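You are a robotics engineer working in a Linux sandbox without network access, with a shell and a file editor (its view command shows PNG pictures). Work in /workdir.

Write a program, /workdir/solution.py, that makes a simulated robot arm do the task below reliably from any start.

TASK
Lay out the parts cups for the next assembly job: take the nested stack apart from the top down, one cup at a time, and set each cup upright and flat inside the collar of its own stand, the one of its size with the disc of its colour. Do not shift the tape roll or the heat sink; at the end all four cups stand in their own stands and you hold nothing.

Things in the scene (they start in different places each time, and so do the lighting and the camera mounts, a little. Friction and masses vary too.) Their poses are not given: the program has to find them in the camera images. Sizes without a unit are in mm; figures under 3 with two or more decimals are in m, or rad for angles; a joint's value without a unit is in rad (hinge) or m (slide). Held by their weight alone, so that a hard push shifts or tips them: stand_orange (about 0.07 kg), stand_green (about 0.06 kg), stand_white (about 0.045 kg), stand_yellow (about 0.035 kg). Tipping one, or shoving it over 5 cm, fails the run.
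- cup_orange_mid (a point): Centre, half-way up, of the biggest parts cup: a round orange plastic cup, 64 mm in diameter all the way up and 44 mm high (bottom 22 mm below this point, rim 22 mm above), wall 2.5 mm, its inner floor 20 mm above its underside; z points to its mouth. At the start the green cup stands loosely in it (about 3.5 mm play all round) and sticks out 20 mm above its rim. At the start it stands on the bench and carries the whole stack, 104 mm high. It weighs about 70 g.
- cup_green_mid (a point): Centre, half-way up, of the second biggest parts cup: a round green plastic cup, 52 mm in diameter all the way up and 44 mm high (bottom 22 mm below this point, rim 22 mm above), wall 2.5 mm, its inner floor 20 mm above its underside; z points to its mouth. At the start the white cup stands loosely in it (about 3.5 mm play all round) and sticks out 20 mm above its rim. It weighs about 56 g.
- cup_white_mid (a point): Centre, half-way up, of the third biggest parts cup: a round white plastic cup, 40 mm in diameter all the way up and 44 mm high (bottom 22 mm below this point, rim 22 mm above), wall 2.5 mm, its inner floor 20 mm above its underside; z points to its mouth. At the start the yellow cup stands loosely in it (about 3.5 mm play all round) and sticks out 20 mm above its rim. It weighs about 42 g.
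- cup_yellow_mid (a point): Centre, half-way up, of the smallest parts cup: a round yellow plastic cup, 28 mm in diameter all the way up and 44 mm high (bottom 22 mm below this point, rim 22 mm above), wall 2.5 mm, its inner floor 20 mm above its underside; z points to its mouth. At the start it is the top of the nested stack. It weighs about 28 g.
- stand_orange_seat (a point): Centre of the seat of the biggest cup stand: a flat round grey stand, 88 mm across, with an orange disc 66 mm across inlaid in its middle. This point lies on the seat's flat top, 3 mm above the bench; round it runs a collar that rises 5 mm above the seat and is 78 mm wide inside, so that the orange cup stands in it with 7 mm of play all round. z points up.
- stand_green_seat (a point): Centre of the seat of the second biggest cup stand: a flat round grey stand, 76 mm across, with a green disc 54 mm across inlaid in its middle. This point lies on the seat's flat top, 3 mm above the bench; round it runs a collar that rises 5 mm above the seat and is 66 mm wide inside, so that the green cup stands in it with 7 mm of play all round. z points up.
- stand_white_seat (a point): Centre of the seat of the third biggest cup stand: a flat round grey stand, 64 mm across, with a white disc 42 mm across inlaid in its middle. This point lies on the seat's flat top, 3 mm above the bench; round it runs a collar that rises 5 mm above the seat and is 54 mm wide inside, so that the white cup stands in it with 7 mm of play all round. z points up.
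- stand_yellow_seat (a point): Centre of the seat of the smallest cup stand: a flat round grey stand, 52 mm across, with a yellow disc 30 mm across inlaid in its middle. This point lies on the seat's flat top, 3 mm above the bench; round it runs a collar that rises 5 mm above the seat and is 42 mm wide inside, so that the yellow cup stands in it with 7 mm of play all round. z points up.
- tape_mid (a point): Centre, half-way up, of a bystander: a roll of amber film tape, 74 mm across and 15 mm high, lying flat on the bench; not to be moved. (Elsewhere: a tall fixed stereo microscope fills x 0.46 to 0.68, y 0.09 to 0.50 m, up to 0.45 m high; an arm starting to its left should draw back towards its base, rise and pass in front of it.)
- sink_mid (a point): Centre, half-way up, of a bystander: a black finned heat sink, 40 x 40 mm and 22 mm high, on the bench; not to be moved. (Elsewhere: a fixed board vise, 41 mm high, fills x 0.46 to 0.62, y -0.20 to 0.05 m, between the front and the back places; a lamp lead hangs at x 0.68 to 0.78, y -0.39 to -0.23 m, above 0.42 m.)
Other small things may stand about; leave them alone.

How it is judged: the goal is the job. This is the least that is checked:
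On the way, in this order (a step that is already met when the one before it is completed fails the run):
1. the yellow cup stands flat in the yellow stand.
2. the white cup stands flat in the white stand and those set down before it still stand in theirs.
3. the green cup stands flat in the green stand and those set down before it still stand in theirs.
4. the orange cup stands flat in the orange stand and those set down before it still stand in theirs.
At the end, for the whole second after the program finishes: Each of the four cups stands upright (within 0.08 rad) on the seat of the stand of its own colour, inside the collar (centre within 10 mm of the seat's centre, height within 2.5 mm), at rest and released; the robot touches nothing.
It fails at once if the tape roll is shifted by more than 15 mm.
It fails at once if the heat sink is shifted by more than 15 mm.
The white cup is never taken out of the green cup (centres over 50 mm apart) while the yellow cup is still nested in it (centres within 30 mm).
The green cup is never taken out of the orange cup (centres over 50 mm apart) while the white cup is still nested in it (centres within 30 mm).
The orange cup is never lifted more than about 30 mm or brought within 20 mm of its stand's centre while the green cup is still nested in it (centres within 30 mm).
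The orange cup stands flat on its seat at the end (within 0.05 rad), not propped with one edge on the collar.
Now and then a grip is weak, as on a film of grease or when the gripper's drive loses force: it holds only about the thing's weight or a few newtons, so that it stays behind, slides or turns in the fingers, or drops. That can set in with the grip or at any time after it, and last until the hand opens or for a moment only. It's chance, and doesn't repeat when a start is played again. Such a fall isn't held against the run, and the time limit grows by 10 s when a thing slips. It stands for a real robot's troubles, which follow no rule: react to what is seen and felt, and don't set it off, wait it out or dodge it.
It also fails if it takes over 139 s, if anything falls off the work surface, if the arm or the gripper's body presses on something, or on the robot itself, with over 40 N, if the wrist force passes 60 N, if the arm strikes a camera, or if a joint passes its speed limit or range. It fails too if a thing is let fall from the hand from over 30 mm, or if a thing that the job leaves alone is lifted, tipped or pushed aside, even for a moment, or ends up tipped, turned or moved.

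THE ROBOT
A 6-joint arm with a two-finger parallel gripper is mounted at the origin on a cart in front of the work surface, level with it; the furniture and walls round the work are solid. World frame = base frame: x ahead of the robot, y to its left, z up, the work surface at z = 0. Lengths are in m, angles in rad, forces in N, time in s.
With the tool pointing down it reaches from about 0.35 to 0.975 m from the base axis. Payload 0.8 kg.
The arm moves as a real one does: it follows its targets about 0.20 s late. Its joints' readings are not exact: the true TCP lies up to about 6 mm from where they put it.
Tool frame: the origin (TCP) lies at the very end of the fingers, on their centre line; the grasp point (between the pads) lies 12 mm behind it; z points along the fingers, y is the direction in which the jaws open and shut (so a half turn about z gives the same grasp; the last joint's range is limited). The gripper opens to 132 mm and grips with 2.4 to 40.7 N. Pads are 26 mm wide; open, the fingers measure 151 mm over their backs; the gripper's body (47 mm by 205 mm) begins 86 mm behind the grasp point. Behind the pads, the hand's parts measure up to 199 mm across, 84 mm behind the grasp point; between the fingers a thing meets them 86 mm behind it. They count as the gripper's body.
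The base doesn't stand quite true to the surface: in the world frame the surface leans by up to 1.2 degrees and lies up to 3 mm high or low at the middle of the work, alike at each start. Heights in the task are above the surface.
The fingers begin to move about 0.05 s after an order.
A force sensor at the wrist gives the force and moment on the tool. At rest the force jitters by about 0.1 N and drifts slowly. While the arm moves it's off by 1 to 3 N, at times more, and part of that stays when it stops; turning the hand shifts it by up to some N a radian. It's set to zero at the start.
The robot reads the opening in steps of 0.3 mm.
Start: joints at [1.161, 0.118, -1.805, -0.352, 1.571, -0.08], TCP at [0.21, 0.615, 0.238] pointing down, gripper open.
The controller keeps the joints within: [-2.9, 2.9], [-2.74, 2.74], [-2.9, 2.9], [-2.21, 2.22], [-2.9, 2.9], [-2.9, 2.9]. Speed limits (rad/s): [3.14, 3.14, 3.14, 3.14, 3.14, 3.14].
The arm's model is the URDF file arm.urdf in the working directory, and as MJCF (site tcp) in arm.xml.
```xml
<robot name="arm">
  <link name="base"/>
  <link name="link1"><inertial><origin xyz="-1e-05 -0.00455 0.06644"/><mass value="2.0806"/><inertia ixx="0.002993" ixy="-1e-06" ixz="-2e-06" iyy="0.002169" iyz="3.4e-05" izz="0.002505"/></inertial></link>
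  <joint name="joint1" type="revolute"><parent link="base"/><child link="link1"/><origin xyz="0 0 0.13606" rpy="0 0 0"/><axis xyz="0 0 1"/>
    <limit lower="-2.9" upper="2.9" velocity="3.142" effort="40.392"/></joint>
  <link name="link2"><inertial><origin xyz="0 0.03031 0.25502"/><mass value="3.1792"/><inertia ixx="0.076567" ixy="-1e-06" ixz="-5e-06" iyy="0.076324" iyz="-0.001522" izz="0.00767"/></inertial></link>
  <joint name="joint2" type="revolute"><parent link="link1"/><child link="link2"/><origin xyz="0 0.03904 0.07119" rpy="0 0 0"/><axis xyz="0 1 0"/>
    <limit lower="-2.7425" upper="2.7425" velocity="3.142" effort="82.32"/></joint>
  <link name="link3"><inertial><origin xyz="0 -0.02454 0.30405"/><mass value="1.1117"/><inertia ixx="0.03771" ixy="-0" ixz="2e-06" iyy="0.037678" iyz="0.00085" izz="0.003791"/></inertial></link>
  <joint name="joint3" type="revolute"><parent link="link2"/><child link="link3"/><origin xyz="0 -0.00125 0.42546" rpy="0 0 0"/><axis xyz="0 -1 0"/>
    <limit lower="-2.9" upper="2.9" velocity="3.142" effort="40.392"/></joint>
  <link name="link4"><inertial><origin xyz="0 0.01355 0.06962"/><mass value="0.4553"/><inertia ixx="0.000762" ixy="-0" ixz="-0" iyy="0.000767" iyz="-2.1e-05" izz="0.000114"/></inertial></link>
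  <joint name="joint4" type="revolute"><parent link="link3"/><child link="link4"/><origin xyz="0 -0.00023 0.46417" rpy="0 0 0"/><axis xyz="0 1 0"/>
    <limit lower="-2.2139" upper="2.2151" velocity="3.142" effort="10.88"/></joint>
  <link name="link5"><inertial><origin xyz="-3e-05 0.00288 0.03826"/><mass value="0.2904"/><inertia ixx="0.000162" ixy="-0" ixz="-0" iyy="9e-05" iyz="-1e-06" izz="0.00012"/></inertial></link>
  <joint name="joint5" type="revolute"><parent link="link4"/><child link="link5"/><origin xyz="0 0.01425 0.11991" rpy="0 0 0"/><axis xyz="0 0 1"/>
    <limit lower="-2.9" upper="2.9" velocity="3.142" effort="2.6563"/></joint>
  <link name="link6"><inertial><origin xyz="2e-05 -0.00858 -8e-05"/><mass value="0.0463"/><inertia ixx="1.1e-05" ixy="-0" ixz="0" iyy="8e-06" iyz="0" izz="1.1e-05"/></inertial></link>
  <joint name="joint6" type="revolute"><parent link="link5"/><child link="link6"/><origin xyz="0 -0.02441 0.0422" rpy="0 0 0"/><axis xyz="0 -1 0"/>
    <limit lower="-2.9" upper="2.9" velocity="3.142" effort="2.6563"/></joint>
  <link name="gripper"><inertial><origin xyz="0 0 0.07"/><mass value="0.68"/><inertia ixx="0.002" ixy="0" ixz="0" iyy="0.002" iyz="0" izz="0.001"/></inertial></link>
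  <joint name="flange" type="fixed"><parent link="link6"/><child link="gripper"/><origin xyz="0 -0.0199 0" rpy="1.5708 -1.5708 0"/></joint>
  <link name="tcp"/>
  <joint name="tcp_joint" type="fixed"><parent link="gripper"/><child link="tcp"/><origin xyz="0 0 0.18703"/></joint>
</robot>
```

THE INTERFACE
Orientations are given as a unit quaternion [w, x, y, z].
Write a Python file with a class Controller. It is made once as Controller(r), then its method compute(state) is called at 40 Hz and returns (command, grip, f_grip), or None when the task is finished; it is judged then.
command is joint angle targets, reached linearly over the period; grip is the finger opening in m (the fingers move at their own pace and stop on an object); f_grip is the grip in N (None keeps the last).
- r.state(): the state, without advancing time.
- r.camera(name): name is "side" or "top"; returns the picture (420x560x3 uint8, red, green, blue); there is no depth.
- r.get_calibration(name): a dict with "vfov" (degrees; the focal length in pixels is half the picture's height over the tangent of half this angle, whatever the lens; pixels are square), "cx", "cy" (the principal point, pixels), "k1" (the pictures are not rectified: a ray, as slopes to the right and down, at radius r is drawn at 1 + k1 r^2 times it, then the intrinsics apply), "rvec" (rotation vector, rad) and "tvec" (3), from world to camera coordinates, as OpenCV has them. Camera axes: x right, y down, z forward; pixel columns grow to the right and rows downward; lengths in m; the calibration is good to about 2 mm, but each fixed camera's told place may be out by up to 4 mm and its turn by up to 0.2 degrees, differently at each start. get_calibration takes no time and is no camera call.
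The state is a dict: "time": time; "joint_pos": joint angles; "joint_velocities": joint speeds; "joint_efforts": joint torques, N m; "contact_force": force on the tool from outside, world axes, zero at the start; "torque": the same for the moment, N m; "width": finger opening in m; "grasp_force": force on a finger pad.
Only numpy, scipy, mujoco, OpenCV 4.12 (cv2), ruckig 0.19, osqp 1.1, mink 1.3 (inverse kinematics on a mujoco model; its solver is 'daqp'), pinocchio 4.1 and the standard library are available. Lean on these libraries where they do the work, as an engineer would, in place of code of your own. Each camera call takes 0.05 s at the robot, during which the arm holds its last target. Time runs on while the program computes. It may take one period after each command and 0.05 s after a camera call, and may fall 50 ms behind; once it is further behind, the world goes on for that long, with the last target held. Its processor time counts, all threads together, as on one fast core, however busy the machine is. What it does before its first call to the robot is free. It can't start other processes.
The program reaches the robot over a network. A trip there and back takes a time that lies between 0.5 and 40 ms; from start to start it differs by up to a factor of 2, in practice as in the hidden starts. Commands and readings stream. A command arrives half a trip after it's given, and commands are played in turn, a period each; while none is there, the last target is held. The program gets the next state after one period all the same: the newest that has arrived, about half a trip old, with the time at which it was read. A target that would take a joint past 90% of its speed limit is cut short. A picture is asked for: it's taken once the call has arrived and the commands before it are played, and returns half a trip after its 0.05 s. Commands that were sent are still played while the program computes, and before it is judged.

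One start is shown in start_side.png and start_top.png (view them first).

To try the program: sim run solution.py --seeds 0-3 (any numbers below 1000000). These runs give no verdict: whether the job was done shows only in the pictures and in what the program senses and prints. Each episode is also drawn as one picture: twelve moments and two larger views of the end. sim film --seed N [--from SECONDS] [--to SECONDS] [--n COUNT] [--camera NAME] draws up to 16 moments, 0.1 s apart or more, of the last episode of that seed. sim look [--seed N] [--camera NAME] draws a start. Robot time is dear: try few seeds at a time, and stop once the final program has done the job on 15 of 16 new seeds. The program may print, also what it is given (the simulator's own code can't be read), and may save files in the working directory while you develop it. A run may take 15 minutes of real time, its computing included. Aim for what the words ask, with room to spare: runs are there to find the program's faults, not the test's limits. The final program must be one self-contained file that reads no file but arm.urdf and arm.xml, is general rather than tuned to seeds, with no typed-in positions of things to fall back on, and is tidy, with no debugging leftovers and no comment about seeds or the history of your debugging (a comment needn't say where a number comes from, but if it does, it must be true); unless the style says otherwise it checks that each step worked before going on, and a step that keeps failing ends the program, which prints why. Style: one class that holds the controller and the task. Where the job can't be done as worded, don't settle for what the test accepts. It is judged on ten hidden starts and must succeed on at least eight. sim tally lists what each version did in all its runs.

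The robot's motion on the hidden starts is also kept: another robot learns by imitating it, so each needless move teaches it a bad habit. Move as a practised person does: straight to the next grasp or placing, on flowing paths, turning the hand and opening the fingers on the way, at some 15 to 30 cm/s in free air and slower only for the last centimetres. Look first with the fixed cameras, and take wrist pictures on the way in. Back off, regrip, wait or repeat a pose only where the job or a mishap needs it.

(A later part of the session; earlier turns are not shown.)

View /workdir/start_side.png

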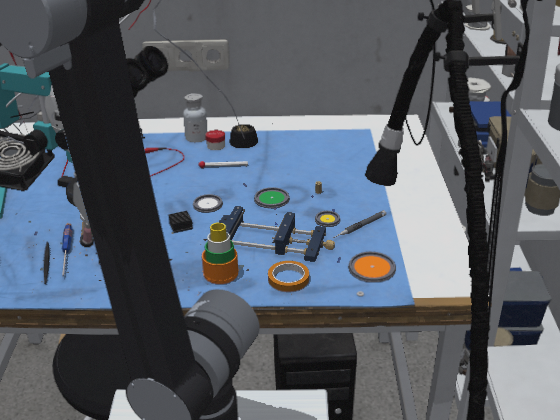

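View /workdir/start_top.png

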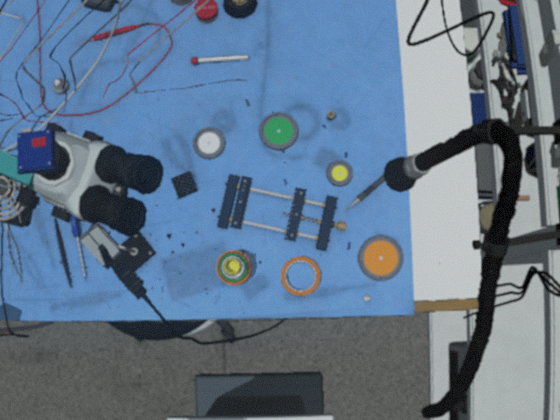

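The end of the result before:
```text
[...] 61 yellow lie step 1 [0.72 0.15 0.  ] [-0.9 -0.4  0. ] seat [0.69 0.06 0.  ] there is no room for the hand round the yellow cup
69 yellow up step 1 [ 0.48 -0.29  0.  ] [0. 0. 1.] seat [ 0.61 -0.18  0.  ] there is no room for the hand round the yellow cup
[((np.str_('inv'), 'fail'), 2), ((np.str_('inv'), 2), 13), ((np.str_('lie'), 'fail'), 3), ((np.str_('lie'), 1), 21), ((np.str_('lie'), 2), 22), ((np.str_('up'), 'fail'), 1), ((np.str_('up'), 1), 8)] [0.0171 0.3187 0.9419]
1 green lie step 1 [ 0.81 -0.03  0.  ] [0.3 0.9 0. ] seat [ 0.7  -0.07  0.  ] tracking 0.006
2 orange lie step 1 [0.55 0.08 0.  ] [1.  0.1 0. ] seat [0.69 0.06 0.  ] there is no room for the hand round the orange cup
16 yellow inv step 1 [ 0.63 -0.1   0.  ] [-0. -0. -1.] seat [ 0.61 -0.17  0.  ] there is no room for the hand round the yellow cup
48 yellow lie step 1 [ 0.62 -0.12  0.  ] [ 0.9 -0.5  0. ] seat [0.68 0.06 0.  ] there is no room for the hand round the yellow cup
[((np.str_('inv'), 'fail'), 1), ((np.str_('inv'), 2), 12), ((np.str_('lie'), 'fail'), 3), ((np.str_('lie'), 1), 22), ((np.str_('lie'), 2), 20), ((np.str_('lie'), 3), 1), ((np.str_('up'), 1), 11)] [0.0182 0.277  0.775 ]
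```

```bash
cd /workdir && awk 'length>119{print FNR}' solution.py; md5sum solution.py; sim run solution.py --seeds 100-103
```

```text
9956d056b1fedb290e4288f3d223a3ca  solution.py
seed 100: ran (32.26 s, 0.19 s of it while the program computed)
  peaks (forces smoothed over 0.04 s; joint_speed as a share of its limit): {'wrist_N': 2.51, 'joint_speed': 0.28}
  printed:
      9.2 s  the yellow cup is set down
     12.5 s  white cup: the grip went slack before lift-off, gripping again
     16.6 s  the white cup is set down
     23.5 s  the green cup is set down
     30.9 s  the orange cup is set down
     30.9 s  all four cups are in their stands
seed 101: ran (31.33 s, 0.22 s of it while the program computed)
  peaks (forces smoothed over 0.04 s; joint_speed as a share of its limit): {'wrist_N': 2.54, 'joint_speed': 0.26}
  printed:
      9.8 s  the yellow cup is set down
     15.9 s  the white cup is set down
     22.1 s  the green cup is set down
     30.0 s  the orange cup is set down
     30.0 s  all four cups are in their stands
seed 102: ran (32.44 s, 0.31 s of it while the program computed)
  peaks (forces smoothed over 0.04 s; joint_speed as a share of its limit): {'wrist_N': 2.55, 'joint_speed': 0.29}
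  printed:
      9.7 s  the yellow cup is set down
     16.7 s  the white cup is set down
     22.9 s  the green cup is set down
     31.1 s  the orange cup is set down
     31.1 s  all four cups are in their stands
seed 103: ran (35.28 s, 0.57 s of it while the program computed)
  peaks (forces smoothed over 0.04 s; joint_speed as a share of its limit): {'wrist_N': 2.79, 'joint_speed': 0.25}
  printed:
      9.6 s  the yellow cup is set down
     17.1 s  the white cup is set down
     25.4 s  the green cup is set down
     34.0 s  the orange cup is set down
     34.0 s  all four cups are in their stands
seed 100 drawn, picture: /workdir/pics/film_40_100.png
seed 101 drawn, picture: /workdir/pics/film_40_101.png
seed 102 drawn, picture: /workdir/pics/film_40_102.png
seed 103 drawn, picture: /workdir/pics/film_40_103.png
4 run
```

```bash
cd /workdir && cat > ends.py <<'E'
import sys,glob,cv2,numpy as np,os
rows=[]
for s in sys.argv[1:]:
    f=max(glob.glob(f'pics/film_*_{s}.png'),key=os.path.getmtime);im=cv2.imread(f)
    a=im[675+110:675+350,170:460];b=im[675+140:675+340,600+180:600+450]
    a=cv2.resize(a,None,fx=1.6,fy=1.6,interpolation=cv2.INTER_CUBIC);b=cv2.resize(b,(int(b.shape[1]*a.shape[0]/b.shape[0]),a.shape[0]),interpolation=cv2.INTER_CUBIC)
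    r=np.hstack([a,b]);cv2.putText(r,s,(5,20),0,.7,(0,255,255),2);rows.append(r)
cv2.imwrite('ends.png',np.vstack([np.hstack(rows[i:i+2]) for i in range(0,len(rows),2)]))
E
python ends.py 100 101 102 103
```

View /workdir/ends.png

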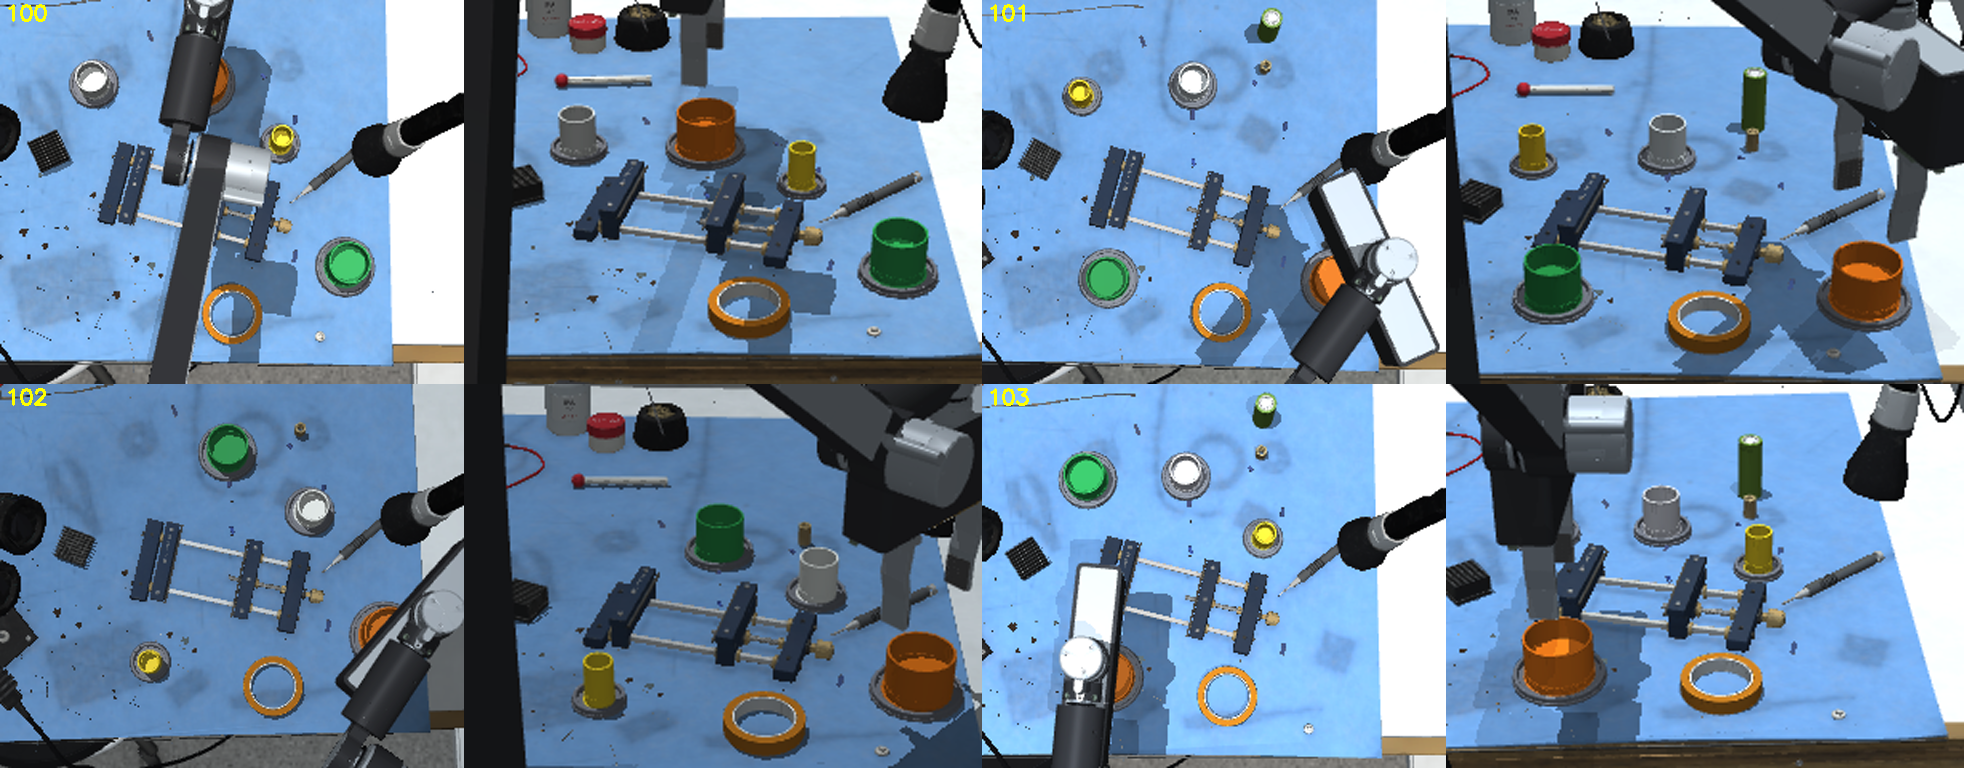

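```bash
cd /workdir && sim run solution.py --seeds 104-109 | grep -v drawn; python ends.py 104 105 106 107 108 109
```

View /workdir/ends.png

```text
seed 104: ran (33.81 s, 0.52 s of it while the program computed)
  peaks (forces smoothed over 0.04 s; joint_speed as a share of its limit): {'wrist_N': 2.3, 'joint_speed': 0.29}
  printed:
     10.6 s  the yellow cup is set down
     18.2 s  the white cup is set down
     25.3 s  the green cup is set down
     32.5 s  the orange cup is set down
     32.5 s  all four cups are in their stands
seed 105: ran (32.97 s, 0.37 s of it while the program computed)
  peaks (forces smoothed over 0.04 s; joint_speed as a share of its limit): {'wrist_N': 2.67, 'joint_speed': 0.26}
  printed:
      9.9 s  the yellow cup is set down
     15.8 s  the white cup is set down
     22.8 s  the green cup is set down
     31.7 s  the orange cup is set down
     31.7 s  all four cups are in their stands
seed 106: ran (32.17 s, 0.31 s of it while the program computed)
  peaks (forces smoothed over 0.04 s; joint_speed as a share of its limit): {'wrist_N': 3.2, 'joint_speed': 0.26}
  printed:
     10.0 s  the yellow cup is set down
     16.6 s  the white cup is set down
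     22.2 s  the green cup is set down
     30.9 s  the orange cup is set down
     30.9 s  all four cups are in their stands
seed 107: ran (31.87 s, 0.25 s of it while the program computed)
  peaks (forces smoothed over 0.04 s; joint_speed as a share of its limit): {'wrist_N': 2.76, 'joint_speed': 0.26}
  printed:
      9.3 s  the yellow cup is set down
     15.6 s  the white cup is set down
     22.4 s  the green cup is set down
     30.6 s  the orange cup is set down
     30.6 s  all four cups are in their stands
seed 108: ran (34.97 s, 0.21 s of it while the program computed)
  peaks (forces smoothed over 0.04 s; joint_speed as a share of its limit): {'wrist_N': 2.78, 'joint_speed': 0.28}
  printed:
      9.1 s  the yellow cup is set down
     12.8 s  white cup: it slipped out of the fingers
     13.2 s  the white cup is still where it stood
     19.2 s  the white cup is set down
     26.0 s  the green cup is set down
     33.6 s  the orange cup is set down
     33.6 s  all four cups are in their stands
seed 109: ran (31.76 s, 0.18 s of it while the program computed)
  peaks (forces smoothed over 0.04 s; joint_speed as a share of its limit): {'wrist_N': 2.93, 'joint_speed': 0.28}
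  printed:
      9.1 s  the yellow cup is set down
     15.7 s  the white cup is set down
     22.6 s  the green cup is set down
     30.4 s  the orange cup is set down
     30.4 s  all four cups are in their stands
6 run
```

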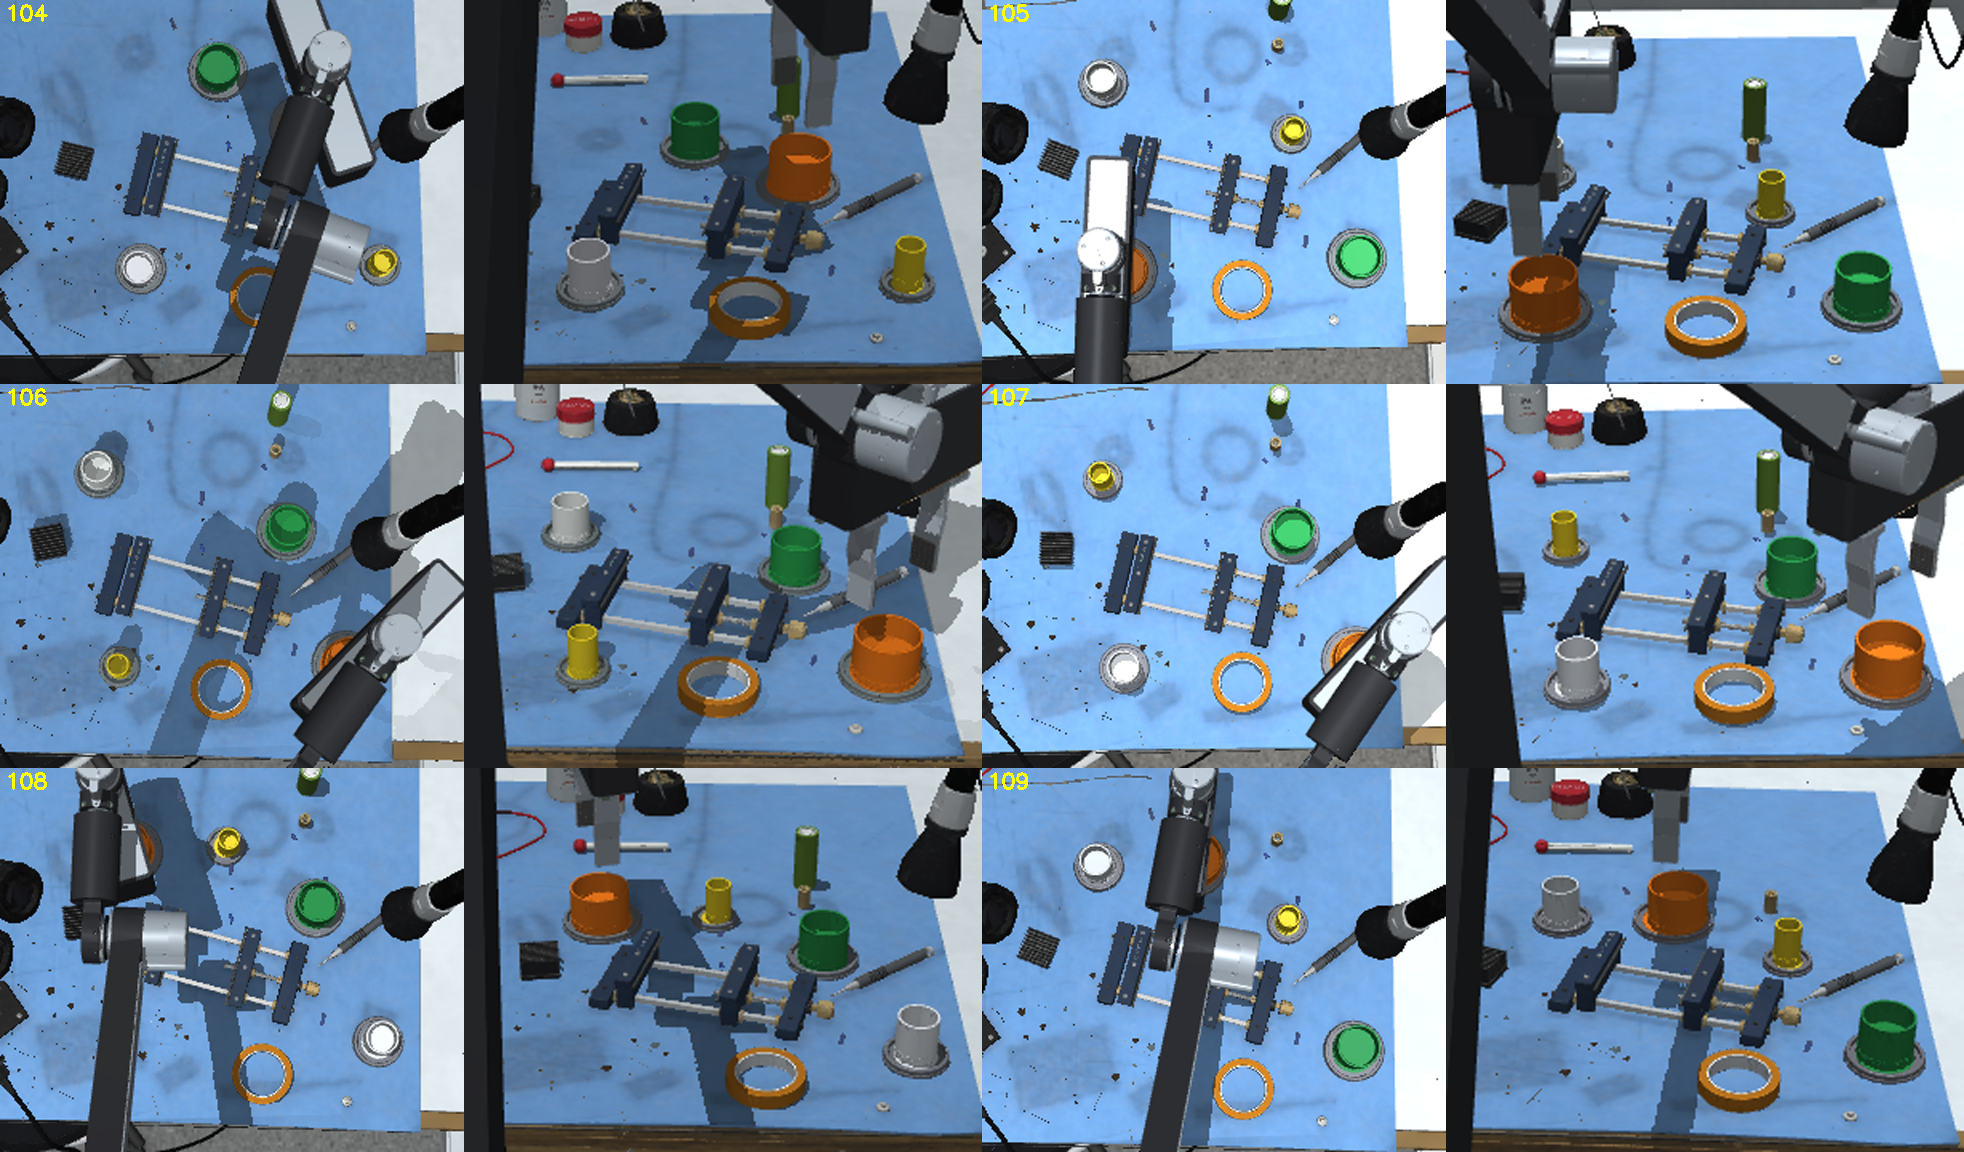

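```bash
cd /workdir && sim run solution.py --seeds 110-115 | grep -v drawn; python ends.py 110 111 112 113 114 115
```

View /workdir/ends.png

```text
seed 110: ran (32.82 s, 0.23 s of it while the program computed)
  peaks (forces smoothed over 0.04 s; joint_speed as a share of its limit): {'wrist_N': 2.41, 'joint_speed': 0.41}
  printed:
      9.6 s  the yellow cup is set down
     16.5 s  the white cup is set down
     23.7 s  the green cup is set down
     31.5 s  the orange cup is set down
     31.5 s  all four cups are in their stands
seed 111: ran (35.38 s, 0.38 s of it while the program computed)
  peaks (forces smoothed over 0.04 s; joint_speed as a share of its limit): {'wrist_N': 2.63, 'joint_speed': 0.26}
  printed:
     10.4 s  the yellow cup is set down
     14.9 s  white cup: it slipped out of the fingers
     15.5 s  the white cup is still where it stood
     20.8 s  the white cup is set down
     26.7 s  the green cup is set down
     34.1 s  the orange cup is set down
     34.1 s  all four cups are in their stands
seed 112: ran (46.23 s, 0.97 s of it while the program computed)
  peaks (forces smoothed over 0.04 s; joint_speed as a share of its limit): {'wrist_N': 3.06, 'joint_speed': 0.34}
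  printed:
      9.6 s  the yellow cup is set down
     16.2 s  white cup: it touched down +4 mm from the expected height
     18.8 s  found the white cup at [ 0.688 -0.073  0.003], 0 degrees from upright
     26.1 s  white cup: it was not felt to touch down
     28.7 s  the white cup stands in its stand
     35.1 s  the green cup is set down
     40.9 s  the orange cup seems to have moved in the fingers
     44.9 s  the orange cup is set down
     44.9 s  all four cups are in their stands
seed 113: ran (32.57 s, 0.23 s of it while the program computed)
  peaks (forces smoothed over 0.04 s; joint_speed as a share of its limit): {'wrist_N': 2.82, 'joint_speed': 0.33}
  printed:
      9.5 s  the yellow cup is set down
     15.9 s  the white cup is set down
     23.1 s  the green cup is set down
     31.3 s  the orange cup is set down
     31.3 s  all four cups are in their stands
seed 114: ran (37.43 s, 0.6 s of it while the program computed)
  peaks (forces smoothed over 0.04 s; joint_speed as a share of its limit): {'wrist_N': 3.16, 'joint_speed': 0.3}
  printed:
      9.6 s  the yellow cup is set down
     13.1 s  white cup: it slipped out of the fingers
     13.4 s  the white cup is still where it stood
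     20.2 s  the white cup is set down
     28.2 s  the green cup is set down
     36.1 s  the orange cup is set down
     36.1 s  all four cups are in their stands
seed 115: ran (33.6 s, 0.21 s of it while the program computed)
  peaks (forces smoothed over 0.04 s; joint_speed as a share of its limit): {'wrist_N': 2.81, 'joint_speed': 0.27}
  printed:
      7.9 s  the yellow cup seems to have moved in the fingers
     11.3 s  the yellow cup is set down
     17.6 s  the white cup is set down
     24.3 s  the green cup is set down
     32.3 s  the orange cup is set down
     32.3 s  all four cups are in their stands
6 run
```

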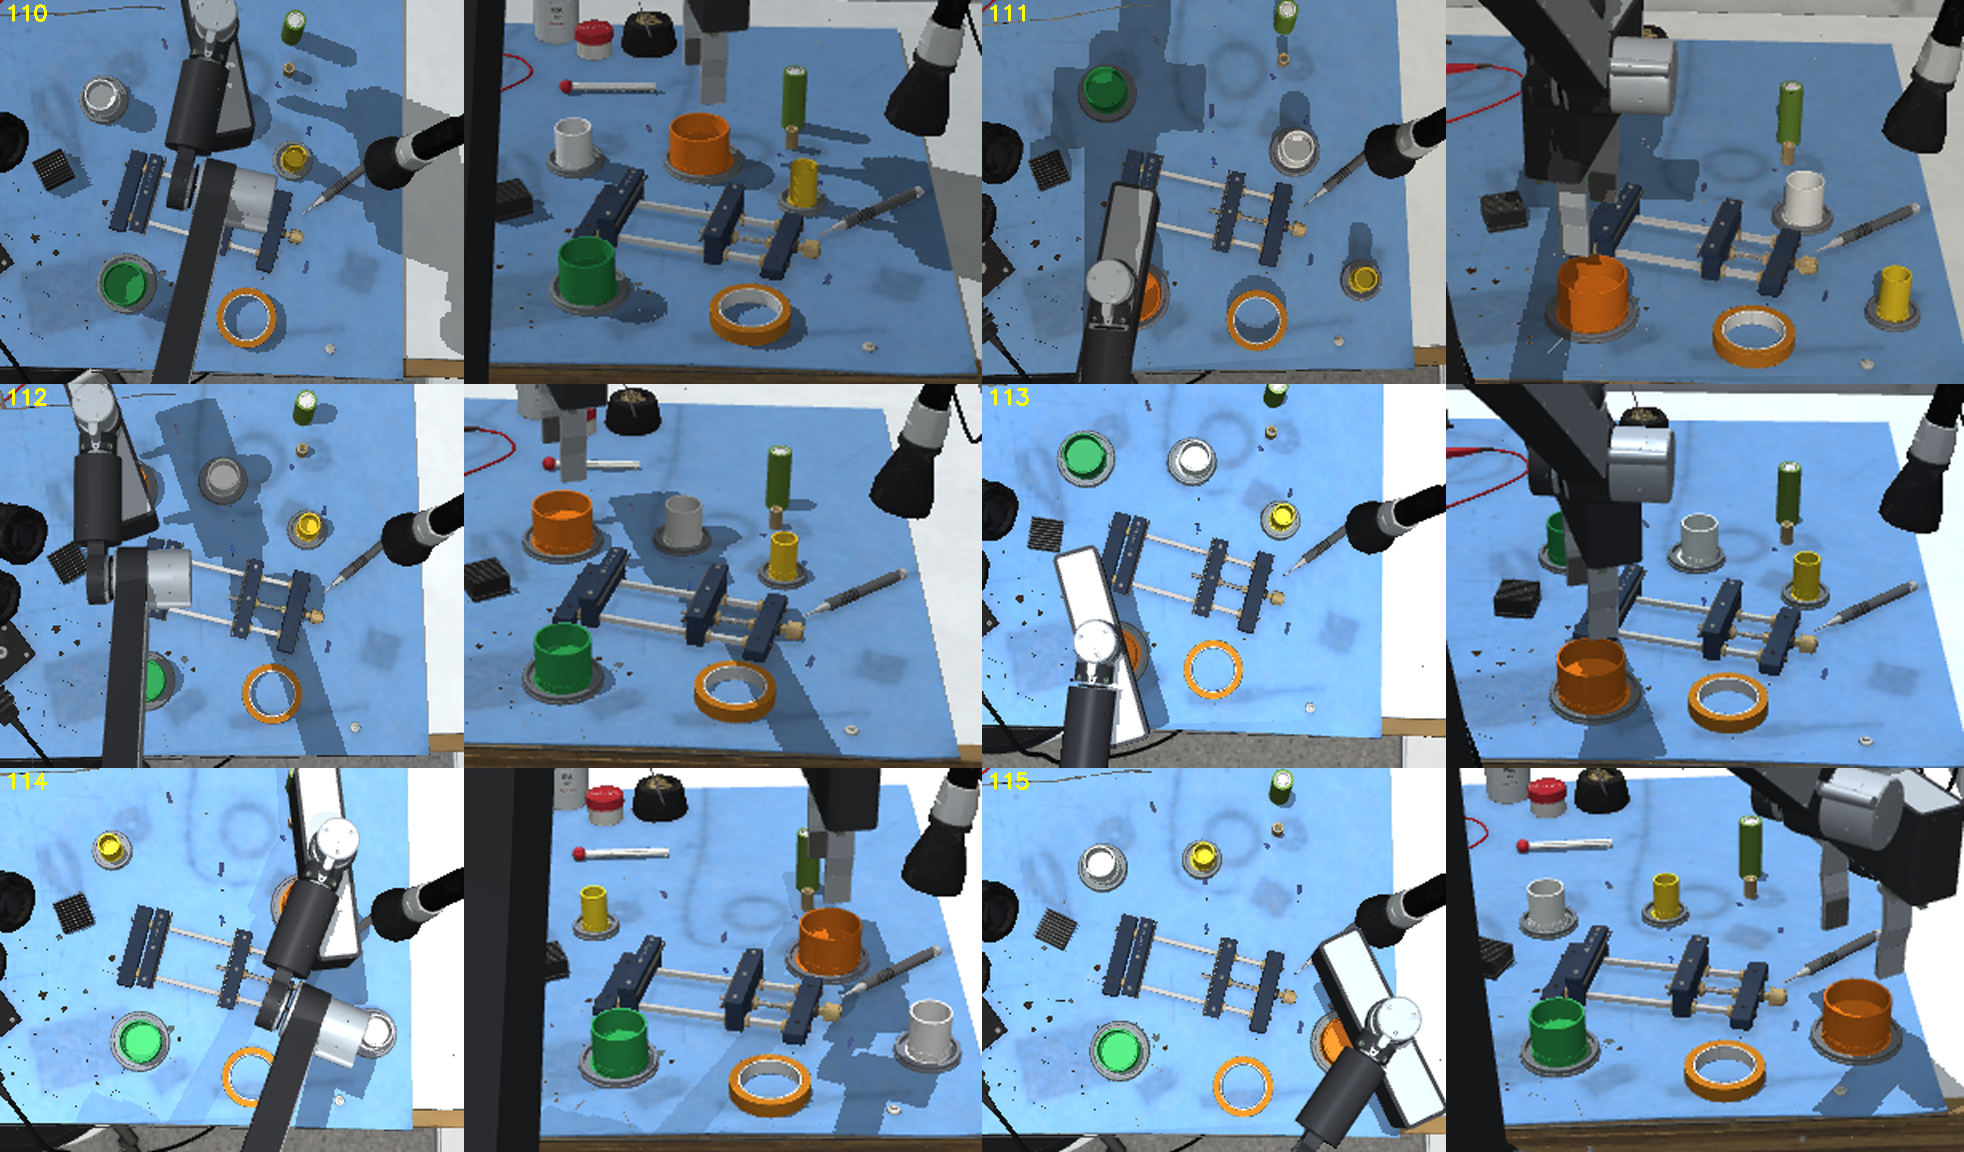

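```bash
cd /workdir && sim tally | tail -5; sim film --seed 108 --from 11.4 --to 13.2 --n 12 --camera side; sim film --seed 112 --from 12 --to 27 --n 16 --camera side; cat > wk.py <<'E'
import pickle,glob,numpy as np,collections
C=collections.Counter()
for f in glob.glob('runs/r*.pkl'):
    try:L=pickle.load(open(f,'rb'))[0]
    except Exception: continue
    for n in('yellow','white','green','orange'):
        g=[(l[0]['grasp_force'],l[0]['width']) for l in L if len(l)>4 and l[4]==n]
        if g:
            g=np.array(g);w=np.median(g[:,1]);k=(g[:,0]<5)&(abs(g[:,1]-w)<.0008)
            C[n,'all']+=1;C[n,'weak']+=int(k.sum()>3)
print(sorted(C.items()))
E
python wk.py
```

```text
version 7, devi.py: 4 runs, on seeds 10-13; peak wrist force 32 N, highest fall 67 mm, largest shift of a thing to be left alone 0 mm
version 8, devi.py: 4 runs, on seeds 13-16; peak wrist force 2 N, highest fall 95 mm, largest shift of a thing to be left alone 0 mm
version 9, devs.py: 1 runs, on seeds 17; peak wrist force 2 N, highest fall 0 mm, largest shift of a thing to be left alone 0 mm
version 10, devi.py: 1 runs, on seeds 14; peak wrist force 2 N, highest fall 94 mm, largest shift of a thing to be left alone 0 mm
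version 11, solution.py as it stands: 16 runs, on seeds 100-115; peak wrist force 3 N, highest fall 1 mm, largest shift of a thing to be left alone 0 mm
picture: /workdir/pics/part_0_108.png
picture: /workdir/pics/part_1_112.png
[(('green', 'all'), 15), (('green', 'weak'), 1), (('orange', 'all'), 13), (('orange', 'weak'), 0), (('white', 'all'), 16), (('white', 'weak'), 2), (('yellow', 'all'), 23), (('yellow', 'weak'), 1)]
```

View /workdir/pics/part_0_108.png

View /workdir/pics/part_1_112.png

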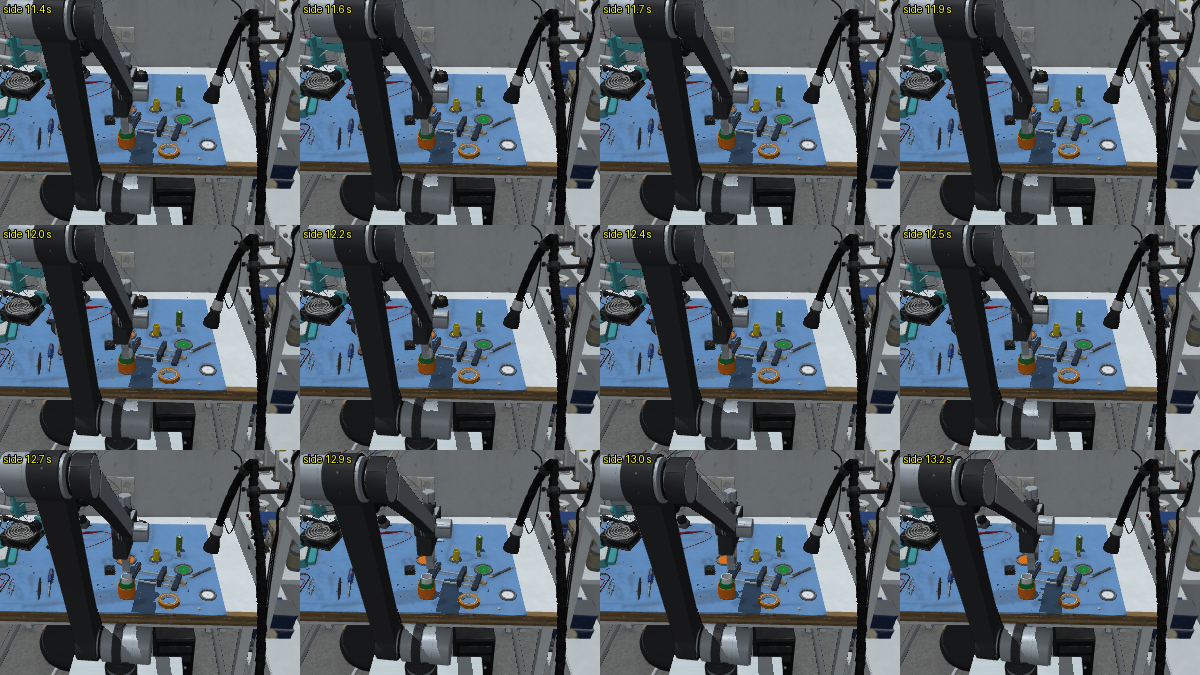

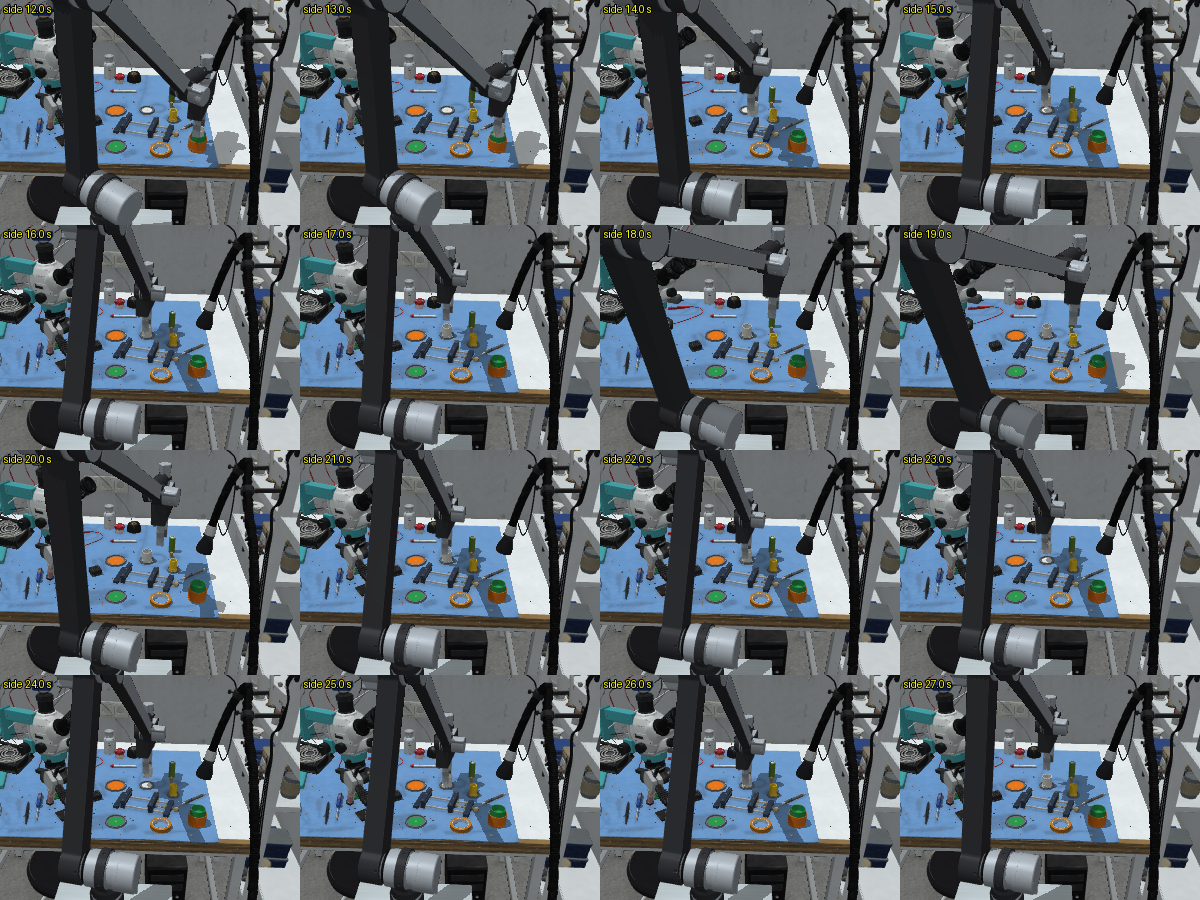

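```bash
cd /workdir && md5sum solution.py; grep -n -i -E "seed|debug|pickle|open\(" solution.py; sim tally | tail -1
```

```text
9956d056b1fedb290e4288f3d223a3ca  solution.py
740:        with open("arm.xml") as file:
version 11, solution.py as it stands: 16 runs, on seeds 100-115; peak wrist force 3 N, highest fall 1 mm, largest shift of a thing to be left alone 0 mm
```

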